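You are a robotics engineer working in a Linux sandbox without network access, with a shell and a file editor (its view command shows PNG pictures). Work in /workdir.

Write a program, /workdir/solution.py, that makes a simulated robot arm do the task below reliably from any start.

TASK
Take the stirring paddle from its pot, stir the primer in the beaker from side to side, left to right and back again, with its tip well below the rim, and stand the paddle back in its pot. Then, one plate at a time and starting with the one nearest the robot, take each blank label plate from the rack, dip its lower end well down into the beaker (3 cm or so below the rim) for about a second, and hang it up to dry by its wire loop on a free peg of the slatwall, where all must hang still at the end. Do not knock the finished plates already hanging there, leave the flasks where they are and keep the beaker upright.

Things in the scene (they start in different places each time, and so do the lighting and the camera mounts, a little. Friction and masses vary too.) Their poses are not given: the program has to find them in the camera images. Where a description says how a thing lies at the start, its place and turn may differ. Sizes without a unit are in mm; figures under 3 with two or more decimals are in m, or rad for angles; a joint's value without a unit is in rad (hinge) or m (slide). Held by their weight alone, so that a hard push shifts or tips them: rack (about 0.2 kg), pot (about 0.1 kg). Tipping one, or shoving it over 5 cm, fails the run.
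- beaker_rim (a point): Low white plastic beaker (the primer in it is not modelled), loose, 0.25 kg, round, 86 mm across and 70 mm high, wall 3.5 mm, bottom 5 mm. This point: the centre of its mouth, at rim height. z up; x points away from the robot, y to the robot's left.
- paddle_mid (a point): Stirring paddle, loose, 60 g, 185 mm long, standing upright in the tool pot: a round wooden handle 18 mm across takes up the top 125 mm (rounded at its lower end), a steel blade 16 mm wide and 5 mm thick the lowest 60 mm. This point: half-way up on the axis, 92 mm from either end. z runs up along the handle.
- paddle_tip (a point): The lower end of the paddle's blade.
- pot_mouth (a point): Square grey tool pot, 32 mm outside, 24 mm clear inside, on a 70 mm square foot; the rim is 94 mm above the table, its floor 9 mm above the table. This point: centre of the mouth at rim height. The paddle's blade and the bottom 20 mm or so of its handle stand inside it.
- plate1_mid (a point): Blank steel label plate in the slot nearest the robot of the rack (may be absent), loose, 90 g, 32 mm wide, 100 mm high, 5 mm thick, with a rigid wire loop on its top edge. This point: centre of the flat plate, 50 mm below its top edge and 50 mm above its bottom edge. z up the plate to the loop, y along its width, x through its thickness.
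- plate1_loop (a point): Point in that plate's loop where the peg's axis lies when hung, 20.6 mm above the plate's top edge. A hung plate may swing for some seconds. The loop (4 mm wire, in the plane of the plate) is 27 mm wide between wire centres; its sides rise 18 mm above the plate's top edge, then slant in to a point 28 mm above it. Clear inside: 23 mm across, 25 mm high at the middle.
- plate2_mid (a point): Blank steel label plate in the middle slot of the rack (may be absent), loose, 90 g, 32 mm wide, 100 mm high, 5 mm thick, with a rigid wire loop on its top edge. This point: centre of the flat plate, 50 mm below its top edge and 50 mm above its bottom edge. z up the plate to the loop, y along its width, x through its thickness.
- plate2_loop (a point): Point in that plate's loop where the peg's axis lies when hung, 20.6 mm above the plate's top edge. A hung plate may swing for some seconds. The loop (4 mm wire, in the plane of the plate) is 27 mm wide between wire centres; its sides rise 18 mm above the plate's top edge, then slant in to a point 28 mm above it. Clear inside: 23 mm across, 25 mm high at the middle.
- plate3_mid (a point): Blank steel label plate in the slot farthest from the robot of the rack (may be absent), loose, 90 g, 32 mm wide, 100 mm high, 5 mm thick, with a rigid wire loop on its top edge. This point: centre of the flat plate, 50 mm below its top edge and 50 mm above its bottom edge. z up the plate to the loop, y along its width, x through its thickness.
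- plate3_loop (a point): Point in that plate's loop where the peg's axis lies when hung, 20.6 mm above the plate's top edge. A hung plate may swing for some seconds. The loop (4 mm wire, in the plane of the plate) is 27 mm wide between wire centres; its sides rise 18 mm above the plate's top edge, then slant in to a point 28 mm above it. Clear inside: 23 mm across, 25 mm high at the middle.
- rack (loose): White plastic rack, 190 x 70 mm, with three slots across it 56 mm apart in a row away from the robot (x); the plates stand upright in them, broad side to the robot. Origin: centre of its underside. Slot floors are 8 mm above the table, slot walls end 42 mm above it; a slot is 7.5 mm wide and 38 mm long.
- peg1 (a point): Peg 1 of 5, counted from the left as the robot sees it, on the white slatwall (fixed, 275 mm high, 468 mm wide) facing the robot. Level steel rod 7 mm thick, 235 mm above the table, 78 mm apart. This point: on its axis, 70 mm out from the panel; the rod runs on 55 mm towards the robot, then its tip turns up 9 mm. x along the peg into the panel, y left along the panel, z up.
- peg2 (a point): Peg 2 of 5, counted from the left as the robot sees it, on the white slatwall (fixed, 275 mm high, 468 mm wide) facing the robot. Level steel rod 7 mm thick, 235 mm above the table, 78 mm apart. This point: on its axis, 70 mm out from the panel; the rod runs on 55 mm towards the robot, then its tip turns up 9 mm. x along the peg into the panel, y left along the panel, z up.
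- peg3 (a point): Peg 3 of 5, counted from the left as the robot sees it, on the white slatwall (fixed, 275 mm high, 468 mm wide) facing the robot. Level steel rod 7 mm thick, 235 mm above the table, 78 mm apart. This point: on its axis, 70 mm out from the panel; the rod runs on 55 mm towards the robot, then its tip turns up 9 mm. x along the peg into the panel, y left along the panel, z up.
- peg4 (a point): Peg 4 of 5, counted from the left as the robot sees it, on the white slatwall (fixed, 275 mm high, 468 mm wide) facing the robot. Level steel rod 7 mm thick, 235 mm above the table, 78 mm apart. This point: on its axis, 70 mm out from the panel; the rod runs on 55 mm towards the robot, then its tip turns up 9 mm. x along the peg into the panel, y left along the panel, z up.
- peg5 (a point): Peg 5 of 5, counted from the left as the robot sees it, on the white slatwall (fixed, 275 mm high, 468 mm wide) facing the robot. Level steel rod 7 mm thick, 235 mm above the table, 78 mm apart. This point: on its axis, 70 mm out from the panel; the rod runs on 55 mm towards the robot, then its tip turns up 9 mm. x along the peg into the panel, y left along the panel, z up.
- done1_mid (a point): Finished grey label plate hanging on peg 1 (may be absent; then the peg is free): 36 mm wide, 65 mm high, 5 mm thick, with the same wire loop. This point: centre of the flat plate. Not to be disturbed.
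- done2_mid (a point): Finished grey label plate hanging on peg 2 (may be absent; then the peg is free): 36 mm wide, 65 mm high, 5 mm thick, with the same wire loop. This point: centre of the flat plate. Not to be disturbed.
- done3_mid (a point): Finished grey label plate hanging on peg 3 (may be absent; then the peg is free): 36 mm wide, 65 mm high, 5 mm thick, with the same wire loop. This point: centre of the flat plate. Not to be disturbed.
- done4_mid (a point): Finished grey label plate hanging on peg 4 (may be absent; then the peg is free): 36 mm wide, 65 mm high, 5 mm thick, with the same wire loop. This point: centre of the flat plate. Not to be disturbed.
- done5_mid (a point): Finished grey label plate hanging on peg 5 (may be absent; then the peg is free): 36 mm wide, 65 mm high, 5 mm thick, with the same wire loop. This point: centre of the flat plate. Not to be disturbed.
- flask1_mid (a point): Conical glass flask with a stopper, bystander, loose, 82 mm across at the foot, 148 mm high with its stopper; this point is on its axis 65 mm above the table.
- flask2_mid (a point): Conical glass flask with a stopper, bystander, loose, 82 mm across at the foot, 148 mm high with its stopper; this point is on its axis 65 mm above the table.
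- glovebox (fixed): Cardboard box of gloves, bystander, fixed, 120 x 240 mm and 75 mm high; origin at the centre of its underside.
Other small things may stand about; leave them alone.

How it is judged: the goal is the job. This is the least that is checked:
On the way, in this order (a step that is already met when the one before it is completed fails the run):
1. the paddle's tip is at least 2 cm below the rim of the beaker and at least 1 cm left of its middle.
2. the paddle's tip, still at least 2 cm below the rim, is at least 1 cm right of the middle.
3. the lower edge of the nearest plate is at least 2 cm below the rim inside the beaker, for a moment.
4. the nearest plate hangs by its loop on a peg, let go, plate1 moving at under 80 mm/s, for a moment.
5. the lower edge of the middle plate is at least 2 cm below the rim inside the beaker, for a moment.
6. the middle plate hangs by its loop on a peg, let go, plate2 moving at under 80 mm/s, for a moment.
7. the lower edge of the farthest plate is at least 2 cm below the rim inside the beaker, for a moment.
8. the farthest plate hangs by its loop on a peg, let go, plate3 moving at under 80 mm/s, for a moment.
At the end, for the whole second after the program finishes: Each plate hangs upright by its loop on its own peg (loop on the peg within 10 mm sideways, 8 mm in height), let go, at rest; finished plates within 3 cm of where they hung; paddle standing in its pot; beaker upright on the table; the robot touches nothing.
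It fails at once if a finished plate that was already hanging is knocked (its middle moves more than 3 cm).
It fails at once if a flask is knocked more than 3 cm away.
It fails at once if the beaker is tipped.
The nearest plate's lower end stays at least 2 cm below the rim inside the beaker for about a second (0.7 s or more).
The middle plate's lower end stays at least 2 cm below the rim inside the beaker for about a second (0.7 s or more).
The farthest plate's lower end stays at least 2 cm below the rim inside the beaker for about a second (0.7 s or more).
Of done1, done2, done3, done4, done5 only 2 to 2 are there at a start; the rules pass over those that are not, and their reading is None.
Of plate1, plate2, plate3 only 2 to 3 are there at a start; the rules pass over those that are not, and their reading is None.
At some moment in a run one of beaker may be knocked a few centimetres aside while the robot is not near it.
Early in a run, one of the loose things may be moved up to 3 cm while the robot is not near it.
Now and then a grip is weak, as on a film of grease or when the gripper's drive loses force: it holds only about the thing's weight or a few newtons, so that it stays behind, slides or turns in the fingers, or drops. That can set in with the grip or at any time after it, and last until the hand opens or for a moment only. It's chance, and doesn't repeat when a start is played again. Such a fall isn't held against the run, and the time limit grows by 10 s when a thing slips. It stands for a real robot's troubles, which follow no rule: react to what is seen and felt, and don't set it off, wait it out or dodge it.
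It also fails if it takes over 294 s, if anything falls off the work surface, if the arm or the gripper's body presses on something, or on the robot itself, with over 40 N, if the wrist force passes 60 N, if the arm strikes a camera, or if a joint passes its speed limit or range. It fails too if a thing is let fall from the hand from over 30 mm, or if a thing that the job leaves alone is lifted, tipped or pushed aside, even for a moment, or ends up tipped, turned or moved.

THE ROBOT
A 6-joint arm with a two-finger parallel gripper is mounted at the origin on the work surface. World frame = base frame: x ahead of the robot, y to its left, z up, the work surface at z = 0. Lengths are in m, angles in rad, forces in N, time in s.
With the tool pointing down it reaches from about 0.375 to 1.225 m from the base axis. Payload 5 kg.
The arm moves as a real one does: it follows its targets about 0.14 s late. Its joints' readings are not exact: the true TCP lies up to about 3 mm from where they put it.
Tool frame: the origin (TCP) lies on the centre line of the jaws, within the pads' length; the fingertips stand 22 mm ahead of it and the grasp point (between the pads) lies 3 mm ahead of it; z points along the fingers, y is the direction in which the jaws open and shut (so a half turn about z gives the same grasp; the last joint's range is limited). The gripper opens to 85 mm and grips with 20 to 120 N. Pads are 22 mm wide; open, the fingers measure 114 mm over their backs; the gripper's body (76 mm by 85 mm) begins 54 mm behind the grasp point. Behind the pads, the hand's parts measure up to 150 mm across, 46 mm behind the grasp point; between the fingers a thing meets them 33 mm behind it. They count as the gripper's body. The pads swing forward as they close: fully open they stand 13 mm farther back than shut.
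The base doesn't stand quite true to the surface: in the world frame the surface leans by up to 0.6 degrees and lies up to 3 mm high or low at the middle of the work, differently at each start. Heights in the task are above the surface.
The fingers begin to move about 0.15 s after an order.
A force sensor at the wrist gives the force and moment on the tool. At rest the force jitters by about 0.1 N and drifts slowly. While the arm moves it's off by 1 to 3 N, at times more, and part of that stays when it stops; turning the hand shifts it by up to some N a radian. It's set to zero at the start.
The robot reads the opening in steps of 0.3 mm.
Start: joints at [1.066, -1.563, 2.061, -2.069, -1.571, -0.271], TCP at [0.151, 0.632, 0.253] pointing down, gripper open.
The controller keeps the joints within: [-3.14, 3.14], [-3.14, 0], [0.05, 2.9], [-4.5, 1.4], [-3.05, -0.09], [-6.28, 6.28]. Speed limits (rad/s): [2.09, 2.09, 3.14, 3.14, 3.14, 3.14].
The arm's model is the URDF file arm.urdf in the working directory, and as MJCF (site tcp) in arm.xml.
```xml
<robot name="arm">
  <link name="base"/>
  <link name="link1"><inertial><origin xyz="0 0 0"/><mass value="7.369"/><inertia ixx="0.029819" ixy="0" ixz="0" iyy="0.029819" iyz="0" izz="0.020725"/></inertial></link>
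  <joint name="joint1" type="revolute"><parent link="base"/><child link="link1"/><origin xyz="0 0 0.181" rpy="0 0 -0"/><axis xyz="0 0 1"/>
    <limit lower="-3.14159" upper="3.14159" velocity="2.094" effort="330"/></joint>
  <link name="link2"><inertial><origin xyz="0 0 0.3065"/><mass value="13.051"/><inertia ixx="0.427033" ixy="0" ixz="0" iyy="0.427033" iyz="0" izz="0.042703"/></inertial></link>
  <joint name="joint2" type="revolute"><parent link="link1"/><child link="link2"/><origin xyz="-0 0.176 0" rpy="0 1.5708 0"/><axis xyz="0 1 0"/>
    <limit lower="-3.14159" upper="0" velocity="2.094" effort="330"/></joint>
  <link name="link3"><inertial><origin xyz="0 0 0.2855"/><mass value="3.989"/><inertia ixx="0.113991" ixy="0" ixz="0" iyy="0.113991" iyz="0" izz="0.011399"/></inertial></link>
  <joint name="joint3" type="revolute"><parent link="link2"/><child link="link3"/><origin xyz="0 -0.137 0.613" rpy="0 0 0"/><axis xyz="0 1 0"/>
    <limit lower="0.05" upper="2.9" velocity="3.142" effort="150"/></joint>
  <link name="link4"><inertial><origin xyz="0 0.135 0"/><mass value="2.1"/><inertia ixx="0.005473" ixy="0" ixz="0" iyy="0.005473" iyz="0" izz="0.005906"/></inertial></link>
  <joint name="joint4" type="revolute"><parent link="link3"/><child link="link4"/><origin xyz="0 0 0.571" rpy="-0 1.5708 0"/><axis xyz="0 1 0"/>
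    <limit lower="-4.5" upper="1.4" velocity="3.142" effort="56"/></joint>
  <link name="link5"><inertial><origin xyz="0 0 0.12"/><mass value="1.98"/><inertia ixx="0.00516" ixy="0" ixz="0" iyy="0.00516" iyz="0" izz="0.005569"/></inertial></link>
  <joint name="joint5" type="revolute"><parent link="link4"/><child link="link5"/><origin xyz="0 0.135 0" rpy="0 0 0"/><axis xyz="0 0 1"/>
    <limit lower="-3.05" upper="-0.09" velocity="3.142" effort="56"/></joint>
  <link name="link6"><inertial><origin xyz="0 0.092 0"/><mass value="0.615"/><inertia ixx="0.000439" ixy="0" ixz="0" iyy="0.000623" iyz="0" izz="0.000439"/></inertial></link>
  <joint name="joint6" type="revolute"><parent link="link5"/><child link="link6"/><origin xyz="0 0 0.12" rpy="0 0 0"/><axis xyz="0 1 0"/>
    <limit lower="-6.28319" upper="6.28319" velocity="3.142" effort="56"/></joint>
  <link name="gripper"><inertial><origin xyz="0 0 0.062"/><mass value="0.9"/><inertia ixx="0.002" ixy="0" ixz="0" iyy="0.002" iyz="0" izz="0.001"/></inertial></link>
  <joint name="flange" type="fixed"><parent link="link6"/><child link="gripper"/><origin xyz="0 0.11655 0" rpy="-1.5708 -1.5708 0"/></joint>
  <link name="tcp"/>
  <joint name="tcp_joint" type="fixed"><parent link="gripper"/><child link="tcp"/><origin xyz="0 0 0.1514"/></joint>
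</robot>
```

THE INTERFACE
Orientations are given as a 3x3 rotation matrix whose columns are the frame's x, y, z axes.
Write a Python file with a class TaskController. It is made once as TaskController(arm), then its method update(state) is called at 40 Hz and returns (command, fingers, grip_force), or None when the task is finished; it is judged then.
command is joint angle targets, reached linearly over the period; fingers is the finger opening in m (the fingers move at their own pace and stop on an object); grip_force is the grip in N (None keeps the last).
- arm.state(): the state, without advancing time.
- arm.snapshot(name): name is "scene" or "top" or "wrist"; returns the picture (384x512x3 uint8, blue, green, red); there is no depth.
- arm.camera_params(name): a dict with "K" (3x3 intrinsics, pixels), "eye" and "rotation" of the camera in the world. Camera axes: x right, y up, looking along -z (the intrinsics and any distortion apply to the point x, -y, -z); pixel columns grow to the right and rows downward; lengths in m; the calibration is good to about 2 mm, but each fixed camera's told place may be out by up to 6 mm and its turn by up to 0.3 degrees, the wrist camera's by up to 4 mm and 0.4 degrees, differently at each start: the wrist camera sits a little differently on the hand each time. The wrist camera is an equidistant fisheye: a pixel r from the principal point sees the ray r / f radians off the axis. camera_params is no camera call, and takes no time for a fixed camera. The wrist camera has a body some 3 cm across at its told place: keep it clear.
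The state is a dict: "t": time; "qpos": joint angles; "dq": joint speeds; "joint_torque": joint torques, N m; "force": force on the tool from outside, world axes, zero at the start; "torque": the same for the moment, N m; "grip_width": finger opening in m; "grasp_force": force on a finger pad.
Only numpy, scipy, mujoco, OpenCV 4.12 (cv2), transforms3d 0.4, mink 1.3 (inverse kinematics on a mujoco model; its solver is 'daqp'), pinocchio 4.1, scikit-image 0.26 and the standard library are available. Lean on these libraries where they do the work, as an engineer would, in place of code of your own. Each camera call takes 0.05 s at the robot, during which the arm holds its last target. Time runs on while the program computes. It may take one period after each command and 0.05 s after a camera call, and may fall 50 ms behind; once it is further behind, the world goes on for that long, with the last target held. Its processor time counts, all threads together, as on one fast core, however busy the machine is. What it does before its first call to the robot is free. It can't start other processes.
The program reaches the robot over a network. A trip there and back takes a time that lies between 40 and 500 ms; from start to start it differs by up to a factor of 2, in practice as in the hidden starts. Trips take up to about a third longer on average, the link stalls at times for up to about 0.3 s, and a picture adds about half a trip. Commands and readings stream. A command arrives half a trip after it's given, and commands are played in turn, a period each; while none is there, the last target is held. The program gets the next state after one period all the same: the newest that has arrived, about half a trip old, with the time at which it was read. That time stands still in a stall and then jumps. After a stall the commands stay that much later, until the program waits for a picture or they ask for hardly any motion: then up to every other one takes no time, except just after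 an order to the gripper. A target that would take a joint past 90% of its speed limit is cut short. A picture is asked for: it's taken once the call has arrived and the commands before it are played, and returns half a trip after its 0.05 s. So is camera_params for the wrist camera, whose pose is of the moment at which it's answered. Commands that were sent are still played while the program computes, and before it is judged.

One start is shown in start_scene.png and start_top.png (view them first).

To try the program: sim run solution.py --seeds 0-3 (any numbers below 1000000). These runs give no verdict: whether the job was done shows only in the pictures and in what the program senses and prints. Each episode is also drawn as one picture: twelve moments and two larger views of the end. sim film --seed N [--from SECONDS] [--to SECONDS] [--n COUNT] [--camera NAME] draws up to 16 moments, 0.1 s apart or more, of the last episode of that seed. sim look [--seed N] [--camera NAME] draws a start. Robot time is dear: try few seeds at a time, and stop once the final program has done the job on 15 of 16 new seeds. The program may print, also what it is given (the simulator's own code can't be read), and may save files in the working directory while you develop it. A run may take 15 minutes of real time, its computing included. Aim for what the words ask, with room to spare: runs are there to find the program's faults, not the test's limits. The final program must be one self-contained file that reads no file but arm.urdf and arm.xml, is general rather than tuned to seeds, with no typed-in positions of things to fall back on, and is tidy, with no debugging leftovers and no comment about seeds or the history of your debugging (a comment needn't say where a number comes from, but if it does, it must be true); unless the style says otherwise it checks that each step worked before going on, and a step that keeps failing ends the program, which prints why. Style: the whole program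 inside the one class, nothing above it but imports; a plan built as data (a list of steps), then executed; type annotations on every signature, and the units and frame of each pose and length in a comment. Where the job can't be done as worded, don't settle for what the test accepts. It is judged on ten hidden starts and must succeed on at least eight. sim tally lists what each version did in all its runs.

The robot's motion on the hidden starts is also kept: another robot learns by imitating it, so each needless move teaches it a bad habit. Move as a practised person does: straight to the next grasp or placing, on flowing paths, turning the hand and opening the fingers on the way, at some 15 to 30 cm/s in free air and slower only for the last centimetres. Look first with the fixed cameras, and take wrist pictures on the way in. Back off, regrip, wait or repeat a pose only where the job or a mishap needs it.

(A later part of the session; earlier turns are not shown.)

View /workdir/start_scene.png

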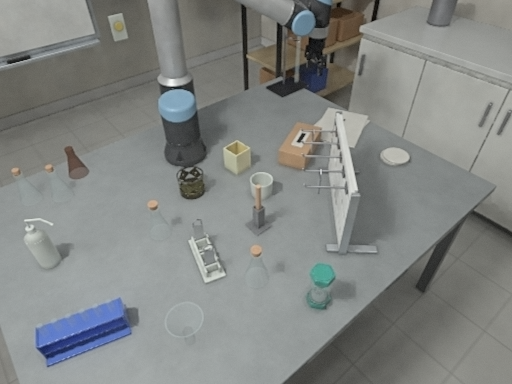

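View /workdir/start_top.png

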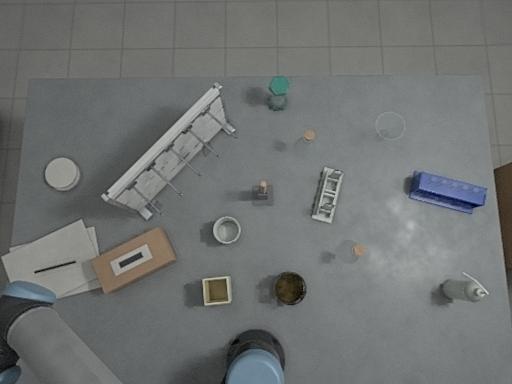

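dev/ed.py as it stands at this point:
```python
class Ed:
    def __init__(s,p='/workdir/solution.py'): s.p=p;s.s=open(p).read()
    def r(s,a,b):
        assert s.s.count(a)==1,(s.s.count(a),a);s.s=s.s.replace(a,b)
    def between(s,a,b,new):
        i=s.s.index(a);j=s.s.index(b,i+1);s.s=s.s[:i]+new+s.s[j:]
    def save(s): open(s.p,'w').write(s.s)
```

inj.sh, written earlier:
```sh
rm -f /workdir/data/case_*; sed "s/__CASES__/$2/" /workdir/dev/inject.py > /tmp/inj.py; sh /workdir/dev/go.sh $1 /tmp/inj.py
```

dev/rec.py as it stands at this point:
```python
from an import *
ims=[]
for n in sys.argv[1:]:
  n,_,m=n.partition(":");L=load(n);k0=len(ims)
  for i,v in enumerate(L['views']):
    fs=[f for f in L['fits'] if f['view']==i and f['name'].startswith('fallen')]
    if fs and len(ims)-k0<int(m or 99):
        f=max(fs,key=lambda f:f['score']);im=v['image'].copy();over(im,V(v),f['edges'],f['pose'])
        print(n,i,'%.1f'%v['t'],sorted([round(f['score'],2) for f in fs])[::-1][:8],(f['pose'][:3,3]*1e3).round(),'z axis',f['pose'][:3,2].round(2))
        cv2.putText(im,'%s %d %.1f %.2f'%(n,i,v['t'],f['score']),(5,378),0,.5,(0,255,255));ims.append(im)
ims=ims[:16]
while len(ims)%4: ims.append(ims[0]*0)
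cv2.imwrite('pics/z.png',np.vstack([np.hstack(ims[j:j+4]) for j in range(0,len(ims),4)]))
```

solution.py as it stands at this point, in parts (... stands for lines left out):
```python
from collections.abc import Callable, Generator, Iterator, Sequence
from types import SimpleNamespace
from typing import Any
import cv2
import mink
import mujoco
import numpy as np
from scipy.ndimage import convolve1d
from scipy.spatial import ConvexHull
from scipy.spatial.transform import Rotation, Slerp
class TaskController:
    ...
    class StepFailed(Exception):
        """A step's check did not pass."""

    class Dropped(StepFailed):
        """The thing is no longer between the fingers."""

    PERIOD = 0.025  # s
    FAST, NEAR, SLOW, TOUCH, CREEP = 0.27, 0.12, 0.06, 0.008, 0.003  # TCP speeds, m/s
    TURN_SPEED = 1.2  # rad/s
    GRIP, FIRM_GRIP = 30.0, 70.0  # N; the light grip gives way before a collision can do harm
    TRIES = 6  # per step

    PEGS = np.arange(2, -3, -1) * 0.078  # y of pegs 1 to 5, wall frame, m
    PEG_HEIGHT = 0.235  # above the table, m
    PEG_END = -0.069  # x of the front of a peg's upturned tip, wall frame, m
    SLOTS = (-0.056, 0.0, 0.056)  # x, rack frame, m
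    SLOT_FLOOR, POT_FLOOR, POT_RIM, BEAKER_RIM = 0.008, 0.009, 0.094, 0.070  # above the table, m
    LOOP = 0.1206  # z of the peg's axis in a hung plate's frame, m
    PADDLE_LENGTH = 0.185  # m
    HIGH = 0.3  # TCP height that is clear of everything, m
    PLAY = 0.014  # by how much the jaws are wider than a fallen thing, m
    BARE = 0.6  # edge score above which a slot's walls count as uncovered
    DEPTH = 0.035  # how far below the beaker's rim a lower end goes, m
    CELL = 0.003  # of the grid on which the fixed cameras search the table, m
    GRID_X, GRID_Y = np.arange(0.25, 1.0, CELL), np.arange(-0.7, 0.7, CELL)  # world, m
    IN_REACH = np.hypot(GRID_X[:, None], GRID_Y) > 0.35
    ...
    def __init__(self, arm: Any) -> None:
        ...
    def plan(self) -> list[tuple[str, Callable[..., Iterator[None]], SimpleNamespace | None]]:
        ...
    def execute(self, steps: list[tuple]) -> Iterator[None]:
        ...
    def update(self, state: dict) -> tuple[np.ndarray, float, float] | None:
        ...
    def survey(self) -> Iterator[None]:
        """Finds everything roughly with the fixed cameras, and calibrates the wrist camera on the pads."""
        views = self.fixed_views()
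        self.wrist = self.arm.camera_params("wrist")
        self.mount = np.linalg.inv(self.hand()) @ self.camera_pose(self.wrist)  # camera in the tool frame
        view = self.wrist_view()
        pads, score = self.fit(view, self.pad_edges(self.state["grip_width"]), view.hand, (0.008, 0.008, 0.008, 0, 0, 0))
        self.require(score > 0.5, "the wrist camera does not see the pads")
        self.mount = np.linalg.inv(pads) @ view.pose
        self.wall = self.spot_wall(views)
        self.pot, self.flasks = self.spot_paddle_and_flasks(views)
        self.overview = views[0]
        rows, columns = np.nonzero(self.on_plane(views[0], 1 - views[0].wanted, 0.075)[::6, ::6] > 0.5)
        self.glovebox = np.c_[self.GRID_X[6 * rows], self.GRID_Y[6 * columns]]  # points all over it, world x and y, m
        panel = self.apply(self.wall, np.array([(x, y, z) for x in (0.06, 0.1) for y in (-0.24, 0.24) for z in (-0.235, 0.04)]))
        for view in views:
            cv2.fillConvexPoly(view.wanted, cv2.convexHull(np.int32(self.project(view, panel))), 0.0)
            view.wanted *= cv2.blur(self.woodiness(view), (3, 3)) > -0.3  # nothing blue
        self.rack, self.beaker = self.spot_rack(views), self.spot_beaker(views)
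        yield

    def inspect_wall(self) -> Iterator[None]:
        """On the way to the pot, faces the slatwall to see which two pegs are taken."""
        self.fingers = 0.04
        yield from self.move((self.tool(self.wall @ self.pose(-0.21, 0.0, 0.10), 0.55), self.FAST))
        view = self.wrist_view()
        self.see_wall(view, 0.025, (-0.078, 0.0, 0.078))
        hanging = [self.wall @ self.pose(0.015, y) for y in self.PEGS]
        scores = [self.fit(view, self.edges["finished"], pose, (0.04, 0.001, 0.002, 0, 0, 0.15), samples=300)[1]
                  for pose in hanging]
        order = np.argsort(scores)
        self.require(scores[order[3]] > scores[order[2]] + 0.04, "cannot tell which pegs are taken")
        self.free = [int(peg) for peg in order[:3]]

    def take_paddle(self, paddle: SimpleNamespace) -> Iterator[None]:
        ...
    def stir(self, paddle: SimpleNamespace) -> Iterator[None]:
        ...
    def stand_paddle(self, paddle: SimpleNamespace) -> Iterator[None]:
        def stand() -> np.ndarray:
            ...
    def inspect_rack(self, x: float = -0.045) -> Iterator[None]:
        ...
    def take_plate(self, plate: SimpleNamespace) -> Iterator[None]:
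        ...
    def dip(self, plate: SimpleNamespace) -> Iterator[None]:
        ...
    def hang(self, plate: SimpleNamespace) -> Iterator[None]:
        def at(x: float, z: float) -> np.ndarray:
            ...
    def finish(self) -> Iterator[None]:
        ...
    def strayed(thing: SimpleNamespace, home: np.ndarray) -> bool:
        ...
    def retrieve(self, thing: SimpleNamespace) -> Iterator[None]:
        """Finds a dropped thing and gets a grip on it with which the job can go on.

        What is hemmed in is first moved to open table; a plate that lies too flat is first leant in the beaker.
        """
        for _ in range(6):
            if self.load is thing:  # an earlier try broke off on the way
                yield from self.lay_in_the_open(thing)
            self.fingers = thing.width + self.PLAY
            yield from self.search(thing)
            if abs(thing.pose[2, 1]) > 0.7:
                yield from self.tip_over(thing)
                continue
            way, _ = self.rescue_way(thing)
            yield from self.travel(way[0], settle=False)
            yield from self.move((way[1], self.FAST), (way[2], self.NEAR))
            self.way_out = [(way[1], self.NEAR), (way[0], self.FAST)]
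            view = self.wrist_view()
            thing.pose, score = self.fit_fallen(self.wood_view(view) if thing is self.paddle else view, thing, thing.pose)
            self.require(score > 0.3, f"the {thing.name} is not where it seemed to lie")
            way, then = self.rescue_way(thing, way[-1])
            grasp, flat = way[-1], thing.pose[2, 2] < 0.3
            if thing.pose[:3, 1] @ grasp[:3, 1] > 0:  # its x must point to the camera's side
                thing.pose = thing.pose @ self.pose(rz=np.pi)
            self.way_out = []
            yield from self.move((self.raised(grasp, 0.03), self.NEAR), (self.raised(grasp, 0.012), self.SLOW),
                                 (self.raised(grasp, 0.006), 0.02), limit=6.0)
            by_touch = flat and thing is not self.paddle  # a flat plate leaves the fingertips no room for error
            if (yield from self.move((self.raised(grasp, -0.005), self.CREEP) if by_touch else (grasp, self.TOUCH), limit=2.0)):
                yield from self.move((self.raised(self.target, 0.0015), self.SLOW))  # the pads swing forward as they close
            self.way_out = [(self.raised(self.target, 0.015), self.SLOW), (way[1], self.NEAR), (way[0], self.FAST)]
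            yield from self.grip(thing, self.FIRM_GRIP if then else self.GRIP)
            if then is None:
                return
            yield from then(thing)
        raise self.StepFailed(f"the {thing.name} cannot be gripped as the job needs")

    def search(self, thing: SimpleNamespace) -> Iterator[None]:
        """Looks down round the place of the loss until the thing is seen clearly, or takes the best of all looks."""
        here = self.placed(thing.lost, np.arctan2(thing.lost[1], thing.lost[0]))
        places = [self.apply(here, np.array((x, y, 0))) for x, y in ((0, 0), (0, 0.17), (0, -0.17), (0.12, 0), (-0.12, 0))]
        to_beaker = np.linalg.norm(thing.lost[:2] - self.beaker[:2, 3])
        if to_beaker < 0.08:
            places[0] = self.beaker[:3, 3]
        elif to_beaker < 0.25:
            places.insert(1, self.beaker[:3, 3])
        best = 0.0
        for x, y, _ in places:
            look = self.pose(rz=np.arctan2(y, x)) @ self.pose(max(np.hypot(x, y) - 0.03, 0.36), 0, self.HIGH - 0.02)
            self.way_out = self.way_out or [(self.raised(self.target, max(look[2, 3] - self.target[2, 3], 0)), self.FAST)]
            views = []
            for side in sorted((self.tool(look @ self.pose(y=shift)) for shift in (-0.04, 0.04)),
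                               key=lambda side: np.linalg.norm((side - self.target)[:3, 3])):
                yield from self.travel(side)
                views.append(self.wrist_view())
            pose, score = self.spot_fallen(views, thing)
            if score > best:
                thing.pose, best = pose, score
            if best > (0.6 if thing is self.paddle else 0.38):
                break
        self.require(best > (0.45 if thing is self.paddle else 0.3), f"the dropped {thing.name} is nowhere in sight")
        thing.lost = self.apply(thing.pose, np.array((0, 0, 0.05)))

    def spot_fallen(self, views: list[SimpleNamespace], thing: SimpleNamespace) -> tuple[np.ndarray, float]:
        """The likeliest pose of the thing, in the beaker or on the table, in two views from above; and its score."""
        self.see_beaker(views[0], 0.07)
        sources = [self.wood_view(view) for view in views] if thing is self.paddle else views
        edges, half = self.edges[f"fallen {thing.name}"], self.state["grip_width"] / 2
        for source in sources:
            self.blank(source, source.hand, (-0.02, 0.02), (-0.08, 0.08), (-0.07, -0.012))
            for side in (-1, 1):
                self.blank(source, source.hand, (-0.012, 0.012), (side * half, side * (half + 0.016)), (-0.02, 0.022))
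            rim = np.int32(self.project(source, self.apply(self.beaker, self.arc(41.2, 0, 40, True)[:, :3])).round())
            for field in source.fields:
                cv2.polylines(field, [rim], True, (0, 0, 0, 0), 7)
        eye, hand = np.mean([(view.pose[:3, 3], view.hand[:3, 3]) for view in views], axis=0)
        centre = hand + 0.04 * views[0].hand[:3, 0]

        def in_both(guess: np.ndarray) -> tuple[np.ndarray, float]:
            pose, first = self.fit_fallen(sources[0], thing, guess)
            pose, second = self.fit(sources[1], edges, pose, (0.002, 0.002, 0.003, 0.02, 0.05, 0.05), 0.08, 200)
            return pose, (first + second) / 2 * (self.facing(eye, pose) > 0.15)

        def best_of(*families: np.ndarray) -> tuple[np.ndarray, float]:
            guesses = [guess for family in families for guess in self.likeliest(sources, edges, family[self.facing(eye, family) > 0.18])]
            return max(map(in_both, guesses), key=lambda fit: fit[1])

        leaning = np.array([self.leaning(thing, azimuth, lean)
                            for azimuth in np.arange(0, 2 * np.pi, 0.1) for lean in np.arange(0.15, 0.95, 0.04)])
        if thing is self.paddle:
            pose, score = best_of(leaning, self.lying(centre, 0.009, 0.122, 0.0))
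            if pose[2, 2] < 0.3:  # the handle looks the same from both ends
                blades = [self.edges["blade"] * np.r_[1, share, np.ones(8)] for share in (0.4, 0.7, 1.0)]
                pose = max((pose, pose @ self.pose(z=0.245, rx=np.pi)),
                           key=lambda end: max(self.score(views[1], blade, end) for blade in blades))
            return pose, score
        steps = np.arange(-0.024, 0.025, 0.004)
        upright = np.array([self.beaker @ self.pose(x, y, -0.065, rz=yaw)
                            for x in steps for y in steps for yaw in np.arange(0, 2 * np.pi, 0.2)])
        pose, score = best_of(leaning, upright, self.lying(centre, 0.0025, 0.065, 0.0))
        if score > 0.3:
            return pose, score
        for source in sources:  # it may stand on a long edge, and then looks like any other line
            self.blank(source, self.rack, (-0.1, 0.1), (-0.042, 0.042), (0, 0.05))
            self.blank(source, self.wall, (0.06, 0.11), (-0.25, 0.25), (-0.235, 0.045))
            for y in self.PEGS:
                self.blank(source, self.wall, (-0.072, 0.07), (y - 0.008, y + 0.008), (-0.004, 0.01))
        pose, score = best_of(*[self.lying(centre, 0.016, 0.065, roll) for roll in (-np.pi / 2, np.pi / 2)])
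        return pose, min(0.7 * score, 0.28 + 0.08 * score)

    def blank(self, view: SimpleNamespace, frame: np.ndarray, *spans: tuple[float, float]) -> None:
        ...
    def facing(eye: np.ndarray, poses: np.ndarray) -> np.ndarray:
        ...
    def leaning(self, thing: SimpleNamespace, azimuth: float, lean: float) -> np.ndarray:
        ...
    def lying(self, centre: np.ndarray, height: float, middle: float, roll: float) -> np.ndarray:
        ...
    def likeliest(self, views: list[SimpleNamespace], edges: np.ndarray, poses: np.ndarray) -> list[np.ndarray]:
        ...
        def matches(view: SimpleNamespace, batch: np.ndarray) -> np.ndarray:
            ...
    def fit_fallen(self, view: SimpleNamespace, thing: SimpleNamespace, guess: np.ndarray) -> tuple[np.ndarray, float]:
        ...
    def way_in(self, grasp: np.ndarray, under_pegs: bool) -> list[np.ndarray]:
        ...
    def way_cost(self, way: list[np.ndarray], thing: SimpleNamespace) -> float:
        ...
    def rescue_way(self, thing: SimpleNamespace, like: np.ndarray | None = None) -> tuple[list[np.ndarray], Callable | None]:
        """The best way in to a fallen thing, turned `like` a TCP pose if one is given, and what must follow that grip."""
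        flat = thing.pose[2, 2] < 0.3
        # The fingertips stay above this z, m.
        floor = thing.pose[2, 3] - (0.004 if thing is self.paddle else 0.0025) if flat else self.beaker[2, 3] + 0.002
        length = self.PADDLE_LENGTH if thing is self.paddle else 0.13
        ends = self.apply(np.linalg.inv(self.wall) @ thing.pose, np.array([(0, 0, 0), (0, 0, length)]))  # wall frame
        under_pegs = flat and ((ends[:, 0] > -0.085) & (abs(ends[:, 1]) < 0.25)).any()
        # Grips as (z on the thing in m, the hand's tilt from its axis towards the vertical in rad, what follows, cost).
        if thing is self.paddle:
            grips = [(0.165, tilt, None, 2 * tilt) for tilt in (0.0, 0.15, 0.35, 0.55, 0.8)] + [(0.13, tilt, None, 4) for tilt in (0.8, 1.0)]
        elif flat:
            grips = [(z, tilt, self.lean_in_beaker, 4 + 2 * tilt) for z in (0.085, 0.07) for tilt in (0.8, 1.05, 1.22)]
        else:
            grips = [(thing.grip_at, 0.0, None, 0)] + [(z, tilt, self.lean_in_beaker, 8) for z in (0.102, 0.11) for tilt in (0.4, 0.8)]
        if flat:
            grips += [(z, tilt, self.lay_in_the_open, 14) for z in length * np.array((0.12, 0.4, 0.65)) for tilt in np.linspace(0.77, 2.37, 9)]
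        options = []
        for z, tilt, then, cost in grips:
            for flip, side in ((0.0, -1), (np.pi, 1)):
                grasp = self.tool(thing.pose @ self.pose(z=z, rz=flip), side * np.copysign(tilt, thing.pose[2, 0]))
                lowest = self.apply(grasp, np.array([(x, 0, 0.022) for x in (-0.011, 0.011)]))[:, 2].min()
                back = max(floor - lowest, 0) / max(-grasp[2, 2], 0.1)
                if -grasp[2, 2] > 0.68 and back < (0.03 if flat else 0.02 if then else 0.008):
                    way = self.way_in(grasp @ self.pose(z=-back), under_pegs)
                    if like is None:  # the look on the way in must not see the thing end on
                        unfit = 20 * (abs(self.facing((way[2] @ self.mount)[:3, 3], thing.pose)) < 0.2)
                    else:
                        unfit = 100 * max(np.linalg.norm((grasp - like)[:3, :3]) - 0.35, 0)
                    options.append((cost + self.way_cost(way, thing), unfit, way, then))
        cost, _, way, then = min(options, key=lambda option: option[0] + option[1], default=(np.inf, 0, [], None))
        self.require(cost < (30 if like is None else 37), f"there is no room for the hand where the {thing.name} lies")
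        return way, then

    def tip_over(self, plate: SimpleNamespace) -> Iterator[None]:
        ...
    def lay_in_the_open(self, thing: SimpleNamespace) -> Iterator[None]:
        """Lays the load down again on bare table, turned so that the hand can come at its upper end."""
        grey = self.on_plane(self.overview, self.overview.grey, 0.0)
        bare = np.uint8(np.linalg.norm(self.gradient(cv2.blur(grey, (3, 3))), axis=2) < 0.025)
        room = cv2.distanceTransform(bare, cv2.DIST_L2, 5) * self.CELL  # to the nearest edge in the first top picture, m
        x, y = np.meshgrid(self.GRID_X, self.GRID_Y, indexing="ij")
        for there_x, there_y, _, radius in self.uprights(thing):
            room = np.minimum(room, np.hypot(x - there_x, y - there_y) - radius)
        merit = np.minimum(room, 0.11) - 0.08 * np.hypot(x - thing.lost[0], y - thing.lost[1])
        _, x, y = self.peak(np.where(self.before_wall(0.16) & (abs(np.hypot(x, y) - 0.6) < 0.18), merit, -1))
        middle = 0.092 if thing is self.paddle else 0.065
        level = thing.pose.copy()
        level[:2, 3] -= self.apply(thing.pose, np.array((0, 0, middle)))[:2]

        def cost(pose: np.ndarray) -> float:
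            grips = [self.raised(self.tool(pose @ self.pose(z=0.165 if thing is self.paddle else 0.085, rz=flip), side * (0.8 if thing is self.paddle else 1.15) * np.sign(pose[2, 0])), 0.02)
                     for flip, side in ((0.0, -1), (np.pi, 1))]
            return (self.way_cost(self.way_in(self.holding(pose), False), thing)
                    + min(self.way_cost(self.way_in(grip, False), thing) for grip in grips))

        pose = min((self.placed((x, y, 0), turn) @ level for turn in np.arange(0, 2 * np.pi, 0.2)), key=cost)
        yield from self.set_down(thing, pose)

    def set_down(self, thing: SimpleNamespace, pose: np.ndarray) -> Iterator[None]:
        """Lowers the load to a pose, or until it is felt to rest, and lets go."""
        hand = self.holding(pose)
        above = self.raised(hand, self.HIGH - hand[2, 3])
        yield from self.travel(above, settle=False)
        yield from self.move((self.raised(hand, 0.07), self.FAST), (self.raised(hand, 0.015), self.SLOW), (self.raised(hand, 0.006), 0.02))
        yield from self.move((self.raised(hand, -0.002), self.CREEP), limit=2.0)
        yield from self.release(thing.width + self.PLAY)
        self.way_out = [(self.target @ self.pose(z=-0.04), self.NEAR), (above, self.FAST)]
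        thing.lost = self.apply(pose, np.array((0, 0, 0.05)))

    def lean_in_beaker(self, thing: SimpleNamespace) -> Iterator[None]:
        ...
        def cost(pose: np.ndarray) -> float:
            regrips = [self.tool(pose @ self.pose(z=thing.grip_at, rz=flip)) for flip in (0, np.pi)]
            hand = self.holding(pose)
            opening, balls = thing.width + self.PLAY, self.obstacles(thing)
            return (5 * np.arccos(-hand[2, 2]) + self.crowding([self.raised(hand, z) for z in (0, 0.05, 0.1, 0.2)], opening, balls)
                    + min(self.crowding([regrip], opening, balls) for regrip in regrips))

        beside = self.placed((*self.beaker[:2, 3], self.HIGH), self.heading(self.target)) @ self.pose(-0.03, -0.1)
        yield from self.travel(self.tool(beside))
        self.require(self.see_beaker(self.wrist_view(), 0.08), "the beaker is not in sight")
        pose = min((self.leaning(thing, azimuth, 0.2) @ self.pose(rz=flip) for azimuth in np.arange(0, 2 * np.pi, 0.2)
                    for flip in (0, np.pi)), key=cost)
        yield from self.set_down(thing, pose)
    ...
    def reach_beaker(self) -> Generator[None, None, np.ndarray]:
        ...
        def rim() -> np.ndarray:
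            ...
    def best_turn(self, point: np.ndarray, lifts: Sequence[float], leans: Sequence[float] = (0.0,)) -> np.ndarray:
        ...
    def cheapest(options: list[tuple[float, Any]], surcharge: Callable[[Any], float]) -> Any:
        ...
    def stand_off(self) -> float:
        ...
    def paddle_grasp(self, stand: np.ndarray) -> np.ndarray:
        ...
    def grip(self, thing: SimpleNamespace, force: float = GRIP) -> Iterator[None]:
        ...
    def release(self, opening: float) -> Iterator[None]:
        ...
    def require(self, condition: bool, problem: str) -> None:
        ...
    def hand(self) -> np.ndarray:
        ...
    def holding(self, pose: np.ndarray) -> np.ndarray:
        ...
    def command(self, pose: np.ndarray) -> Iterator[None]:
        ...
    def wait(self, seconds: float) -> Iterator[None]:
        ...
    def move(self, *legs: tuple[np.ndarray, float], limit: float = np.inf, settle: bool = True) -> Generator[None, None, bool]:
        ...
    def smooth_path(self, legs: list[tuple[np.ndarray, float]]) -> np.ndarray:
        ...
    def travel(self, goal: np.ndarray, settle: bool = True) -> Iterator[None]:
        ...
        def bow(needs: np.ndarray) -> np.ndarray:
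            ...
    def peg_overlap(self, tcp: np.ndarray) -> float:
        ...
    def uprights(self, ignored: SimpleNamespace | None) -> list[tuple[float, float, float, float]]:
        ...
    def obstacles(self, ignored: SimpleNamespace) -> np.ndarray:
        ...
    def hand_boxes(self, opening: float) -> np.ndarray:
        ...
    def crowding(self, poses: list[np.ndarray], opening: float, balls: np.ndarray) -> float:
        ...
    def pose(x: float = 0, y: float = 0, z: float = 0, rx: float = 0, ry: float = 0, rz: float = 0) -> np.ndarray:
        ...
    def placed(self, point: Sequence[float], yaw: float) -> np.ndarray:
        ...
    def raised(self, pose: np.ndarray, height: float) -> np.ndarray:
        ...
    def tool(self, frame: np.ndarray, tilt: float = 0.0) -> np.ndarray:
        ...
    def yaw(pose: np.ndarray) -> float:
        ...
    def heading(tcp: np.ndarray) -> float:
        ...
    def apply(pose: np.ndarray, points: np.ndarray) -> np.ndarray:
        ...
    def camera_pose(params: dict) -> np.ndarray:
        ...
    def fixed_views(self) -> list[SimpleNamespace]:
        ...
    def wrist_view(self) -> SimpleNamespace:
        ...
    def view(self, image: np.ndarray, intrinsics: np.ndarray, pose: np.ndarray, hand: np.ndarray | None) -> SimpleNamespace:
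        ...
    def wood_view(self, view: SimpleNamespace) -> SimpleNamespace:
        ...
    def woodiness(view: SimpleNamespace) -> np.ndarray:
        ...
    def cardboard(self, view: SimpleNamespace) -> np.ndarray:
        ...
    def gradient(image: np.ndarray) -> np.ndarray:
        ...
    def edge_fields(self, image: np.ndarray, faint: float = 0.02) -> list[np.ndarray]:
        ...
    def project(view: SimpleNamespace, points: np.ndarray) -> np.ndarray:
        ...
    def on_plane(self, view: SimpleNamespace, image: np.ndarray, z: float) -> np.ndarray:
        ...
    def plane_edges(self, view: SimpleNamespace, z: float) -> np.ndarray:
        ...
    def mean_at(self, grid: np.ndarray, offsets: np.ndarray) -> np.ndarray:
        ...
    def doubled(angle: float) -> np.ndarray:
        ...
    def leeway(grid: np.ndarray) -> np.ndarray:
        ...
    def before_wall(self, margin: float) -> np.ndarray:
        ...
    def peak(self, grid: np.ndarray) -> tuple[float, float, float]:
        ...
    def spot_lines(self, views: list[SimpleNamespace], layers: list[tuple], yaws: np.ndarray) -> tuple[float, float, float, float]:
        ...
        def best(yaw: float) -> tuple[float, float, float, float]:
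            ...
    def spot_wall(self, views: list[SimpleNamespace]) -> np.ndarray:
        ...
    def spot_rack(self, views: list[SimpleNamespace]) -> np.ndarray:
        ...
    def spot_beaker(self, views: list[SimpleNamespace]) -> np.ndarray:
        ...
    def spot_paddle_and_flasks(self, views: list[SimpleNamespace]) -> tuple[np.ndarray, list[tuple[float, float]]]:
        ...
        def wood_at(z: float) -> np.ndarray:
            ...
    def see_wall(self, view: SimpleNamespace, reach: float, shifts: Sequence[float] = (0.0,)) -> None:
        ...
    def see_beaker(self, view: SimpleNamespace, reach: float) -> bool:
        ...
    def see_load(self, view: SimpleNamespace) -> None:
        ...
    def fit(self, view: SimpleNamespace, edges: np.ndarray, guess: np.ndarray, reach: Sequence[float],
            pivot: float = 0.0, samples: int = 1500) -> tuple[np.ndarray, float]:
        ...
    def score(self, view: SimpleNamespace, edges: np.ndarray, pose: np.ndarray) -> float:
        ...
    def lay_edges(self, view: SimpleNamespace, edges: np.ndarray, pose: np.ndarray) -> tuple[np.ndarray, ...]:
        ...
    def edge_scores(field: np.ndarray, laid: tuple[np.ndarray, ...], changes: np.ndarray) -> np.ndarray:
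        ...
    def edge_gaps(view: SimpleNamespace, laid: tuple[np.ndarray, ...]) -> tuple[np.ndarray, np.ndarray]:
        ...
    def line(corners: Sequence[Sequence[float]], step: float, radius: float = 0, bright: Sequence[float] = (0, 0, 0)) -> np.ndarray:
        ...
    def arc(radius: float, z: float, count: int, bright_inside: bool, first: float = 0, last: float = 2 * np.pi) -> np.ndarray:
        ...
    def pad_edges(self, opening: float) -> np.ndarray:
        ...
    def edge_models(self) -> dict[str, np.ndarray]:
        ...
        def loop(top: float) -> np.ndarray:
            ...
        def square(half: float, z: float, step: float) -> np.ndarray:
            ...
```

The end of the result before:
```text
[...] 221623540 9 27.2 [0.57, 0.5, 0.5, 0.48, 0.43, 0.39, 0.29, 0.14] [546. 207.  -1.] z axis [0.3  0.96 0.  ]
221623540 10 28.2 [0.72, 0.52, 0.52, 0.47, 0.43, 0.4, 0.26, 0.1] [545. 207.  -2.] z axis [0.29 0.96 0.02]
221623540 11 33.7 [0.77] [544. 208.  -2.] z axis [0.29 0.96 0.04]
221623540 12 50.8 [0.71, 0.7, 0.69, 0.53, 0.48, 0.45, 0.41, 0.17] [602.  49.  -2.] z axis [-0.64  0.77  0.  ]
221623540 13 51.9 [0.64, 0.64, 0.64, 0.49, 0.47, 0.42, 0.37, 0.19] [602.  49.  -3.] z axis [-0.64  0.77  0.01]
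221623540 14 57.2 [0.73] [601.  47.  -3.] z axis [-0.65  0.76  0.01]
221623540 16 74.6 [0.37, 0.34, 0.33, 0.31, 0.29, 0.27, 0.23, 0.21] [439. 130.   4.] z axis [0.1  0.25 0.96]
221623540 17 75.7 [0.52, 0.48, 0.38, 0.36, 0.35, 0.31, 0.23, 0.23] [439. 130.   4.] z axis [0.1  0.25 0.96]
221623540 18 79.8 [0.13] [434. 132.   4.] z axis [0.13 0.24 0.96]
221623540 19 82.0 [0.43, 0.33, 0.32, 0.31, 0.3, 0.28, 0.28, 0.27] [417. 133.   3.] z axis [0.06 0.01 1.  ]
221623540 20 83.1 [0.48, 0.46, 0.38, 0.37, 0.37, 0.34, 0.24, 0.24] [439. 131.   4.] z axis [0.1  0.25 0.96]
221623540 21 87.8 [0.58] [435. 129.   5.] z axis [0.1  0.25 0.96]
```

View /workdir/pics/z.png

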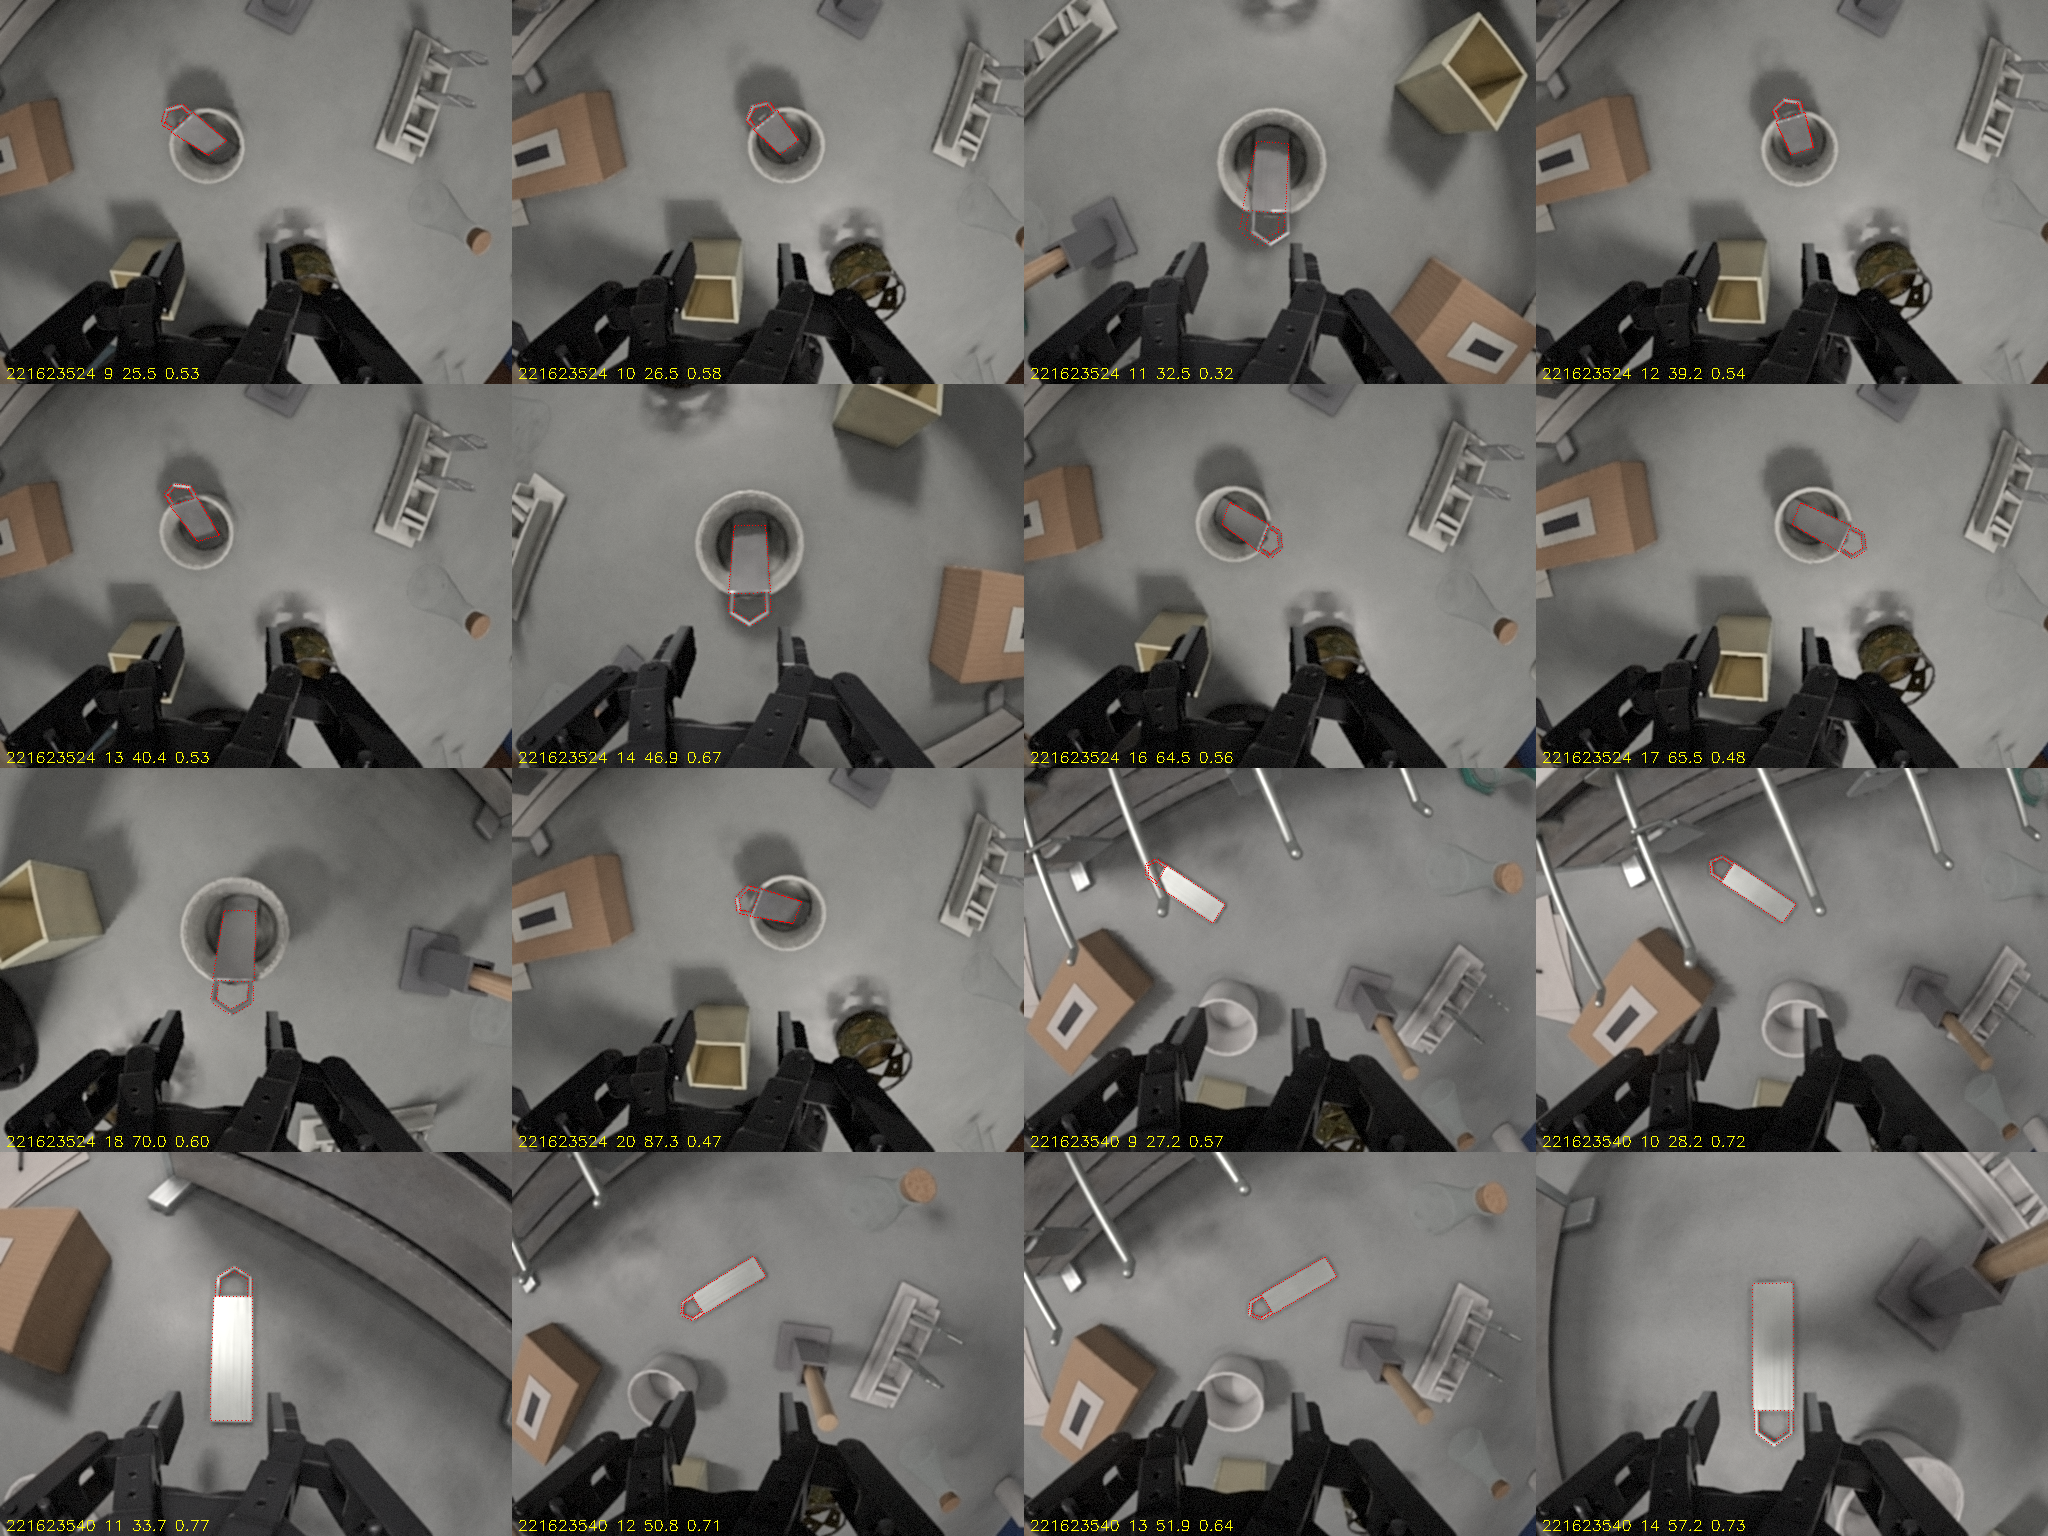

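```bash
cd /workdir/dev && python - <<'E'
from ed import Ed
e=Ed()
e.r("0.008, 0.003  # TCP","0.008, 0.0015  # TCP")
e.between('''            view = self.wrist_view()
            thing.pose, score = self.fit_fallen(''','''            self.way_out = [(self.raised(self.target, 0.015), self.SLOW)''','''            self.see_fallen(thing)
            way, then = self.rescue_way(thing, way[-1])
            grasp = way[-1]
            if thing.pose[:3, 1] @ grasp[:3, 1] > 0:  # its x must point to the camera's side
                thing.pose = thing.pose @ self.pose(rz=np.pi)
            self.way_out = []
            yield from self.move((self.raised(grasp, 0.035), self.NEAR), (self.raised(grasp, 0.018), self.SLOW),
                                 (self.raised(grasp, 0.011), 0.02), limit=6.0)
            # The table is hard and its height only roughly known, so the fingertips feel their way down to it.
            descent = (self.raised(grasp, -0.003), self.CREEP) if thing.pose[2, 2] < 0.3 else (grasp, self.TOUCH)
            if (yield from self.move(descent, limit=1.8)):
                yield from self.move((self.raised(self.target, 0.0027), self.SLOW))  # the pads swing forward as they close
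''')
e.r('''    def search(self''','''    def see_fallen(self, thing: SimpleNamespace) -> None:
        """Refines a fallen thing's pose from close by."""
        view = self.wrist_view()
        if thing is self.paddle:
            pose, score = self.fit_fallen(self.wood_view(view), thing, thing.pose)
        elif thing.pose[2, 2] < 0.3:
            pose, score = self.fit_fallen(view, thing, thing.pose)
        else:  # the beaker may hide the plate's lower half
            pose, score = self.fit(view, self.edges["plate top"], thing.pose, (0.007, 0.009, 0.006, 0.12, 0.06, 0.2), 0.1, 8000)
        self.require(score > 0.3, f"the {thing.name} is not where it seemed to lie")
        thing.pose = pose

    def search(self''')
e.s=e.s.replace('"racked"','"plate top"')
e.r('''            for field in source.fields:
                cv2.polylines(''','''            for field in source.fields:
                if thing is not self.paddle:
                    field[self.cardboard(source) > 0] = 0
                cv2.polylines(''')
e.r("back < (0.03 if flat else 0.02 if then else 0.008)","back < (0.03 if flat else 0.008 if thing is self.paddle else 0.02)")
e.r("yield from self.set_down(thing, pose)\n\n    def set_down","yield from self.set_down(thing, self.raised(pose, 0.004), False)\n\n    def set_down")
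e.between("    def set_down(","        yield from self.release(thing.width + self.PLAY)",'''    def set_down(self, thing: SimpleNamespace, pose: np.ndarray, by_touch: bool) -> Iterator[None]:
        """Lowers the load to a pose, or `by_touch` until it is felt to rest, and lets go."""
        hand = self.holding(pose)
        above = self.raised(hand, self.HIGH - hand[2, 3])
        yield from self.travel(above, settle=False)
        yield from self.move((self.raised(hand, 0.07), self.FAST), (self.raised(hand, 0.017), self.SLOW), (self.raised(hand, 0.008), 0.02))
        yield from self.move((self.raised(hand, -0.003 * by_touch), self.TOUCH / 2), limit=2.0)
''')
e.r("yield from self.set_down(thing, pose)\n","yield from self.set_down(thing, pose, True)\n")
e.save()
E
cd ..; sed -i 's/s.attempt>1/s.attempt>2/' dev/inject.py;  sed -i "s/f\['name'\].startswith('fallen')/(f['name'].startswith('fallen') or f['name']=='plate top' and f['k']['samples']>1000)/" dev/rec.py; sh dev/inj.sh 10-13 "[('dip',1.3,10),('dip',2.6,50),('dip',1.8,10),('dip',2.8,50)]"
```

```text
seed 10: ran (112.47 s, 11.09 s of it while the program computed)
  peaks (forces smoothed over 0.04 s; joint_speed as a share of its limit): {'wrist_N': 41.42, 'joint_speed': 0.57}
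  printed:
    LOG 221994433
    CASE ('dip', 1.8, 10)
    22.7 s: could not dip plate 2: the plate slipped out of the fingers
    38.8 s: could not take plate 2: the plate slipped out of the fingers
    56.9 s: could not take plate 2: the plate slipped out of the fingers
seed 11: ran (116.17 s, 12.47 s of it while the program computed)
  peaks (forces smoothed over 0.04 s; joint_speed as a share of its limit): {'wrist_N': 15.08, 'joint_speed': 0.54}
  printed:
    LOG 221993997
    CASE ('dip', 1.3, 10)
    21.8 s: could not dip plate 1: the plate slipped out of the fingers
    106.0 s: could not hang plate 1: the loop caught on the peg
    108.7 s: could not hang plate 1: the loop caught on the peg
seed 12: ran (69.72 s, 4.76 s of it while the program computed)
  peaks (forces smoothed over 0.04 s; joint_speed as a share of its limit): {'wrist_N': 21.58, 'joint_speed': 0.51}
  printed:
    LOG 221994521
    CASE ('dip', 2.8, 50)
    24.4 s: could not dip plate 1: the plate slipped out of the fingers
seed 13: ran (114.74 s, 17.98 s of it while the program computed)
  peaks (forces smoothed over 0.04 s; joint_speed as a share of its limit): {'wrist_N': 19.93, 'joint_speed': 0.49}
  printed:
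    LOG 221994131
    CASE ('dip', 2.6, 50)
    24.3 s: could not dip plate 1: the plate slipped out of the fingers
seed 10 drawn, picture: /workdir/pics/film_74_10.png
seed 11 drawn, picture: /workdir/pics/film_74_11.png
seed 12 drawn, picture: /workdir/pics/film_74_12.png
seed 13 drawn, picture: /workdir/pics/film_74_13.png
4 run
```

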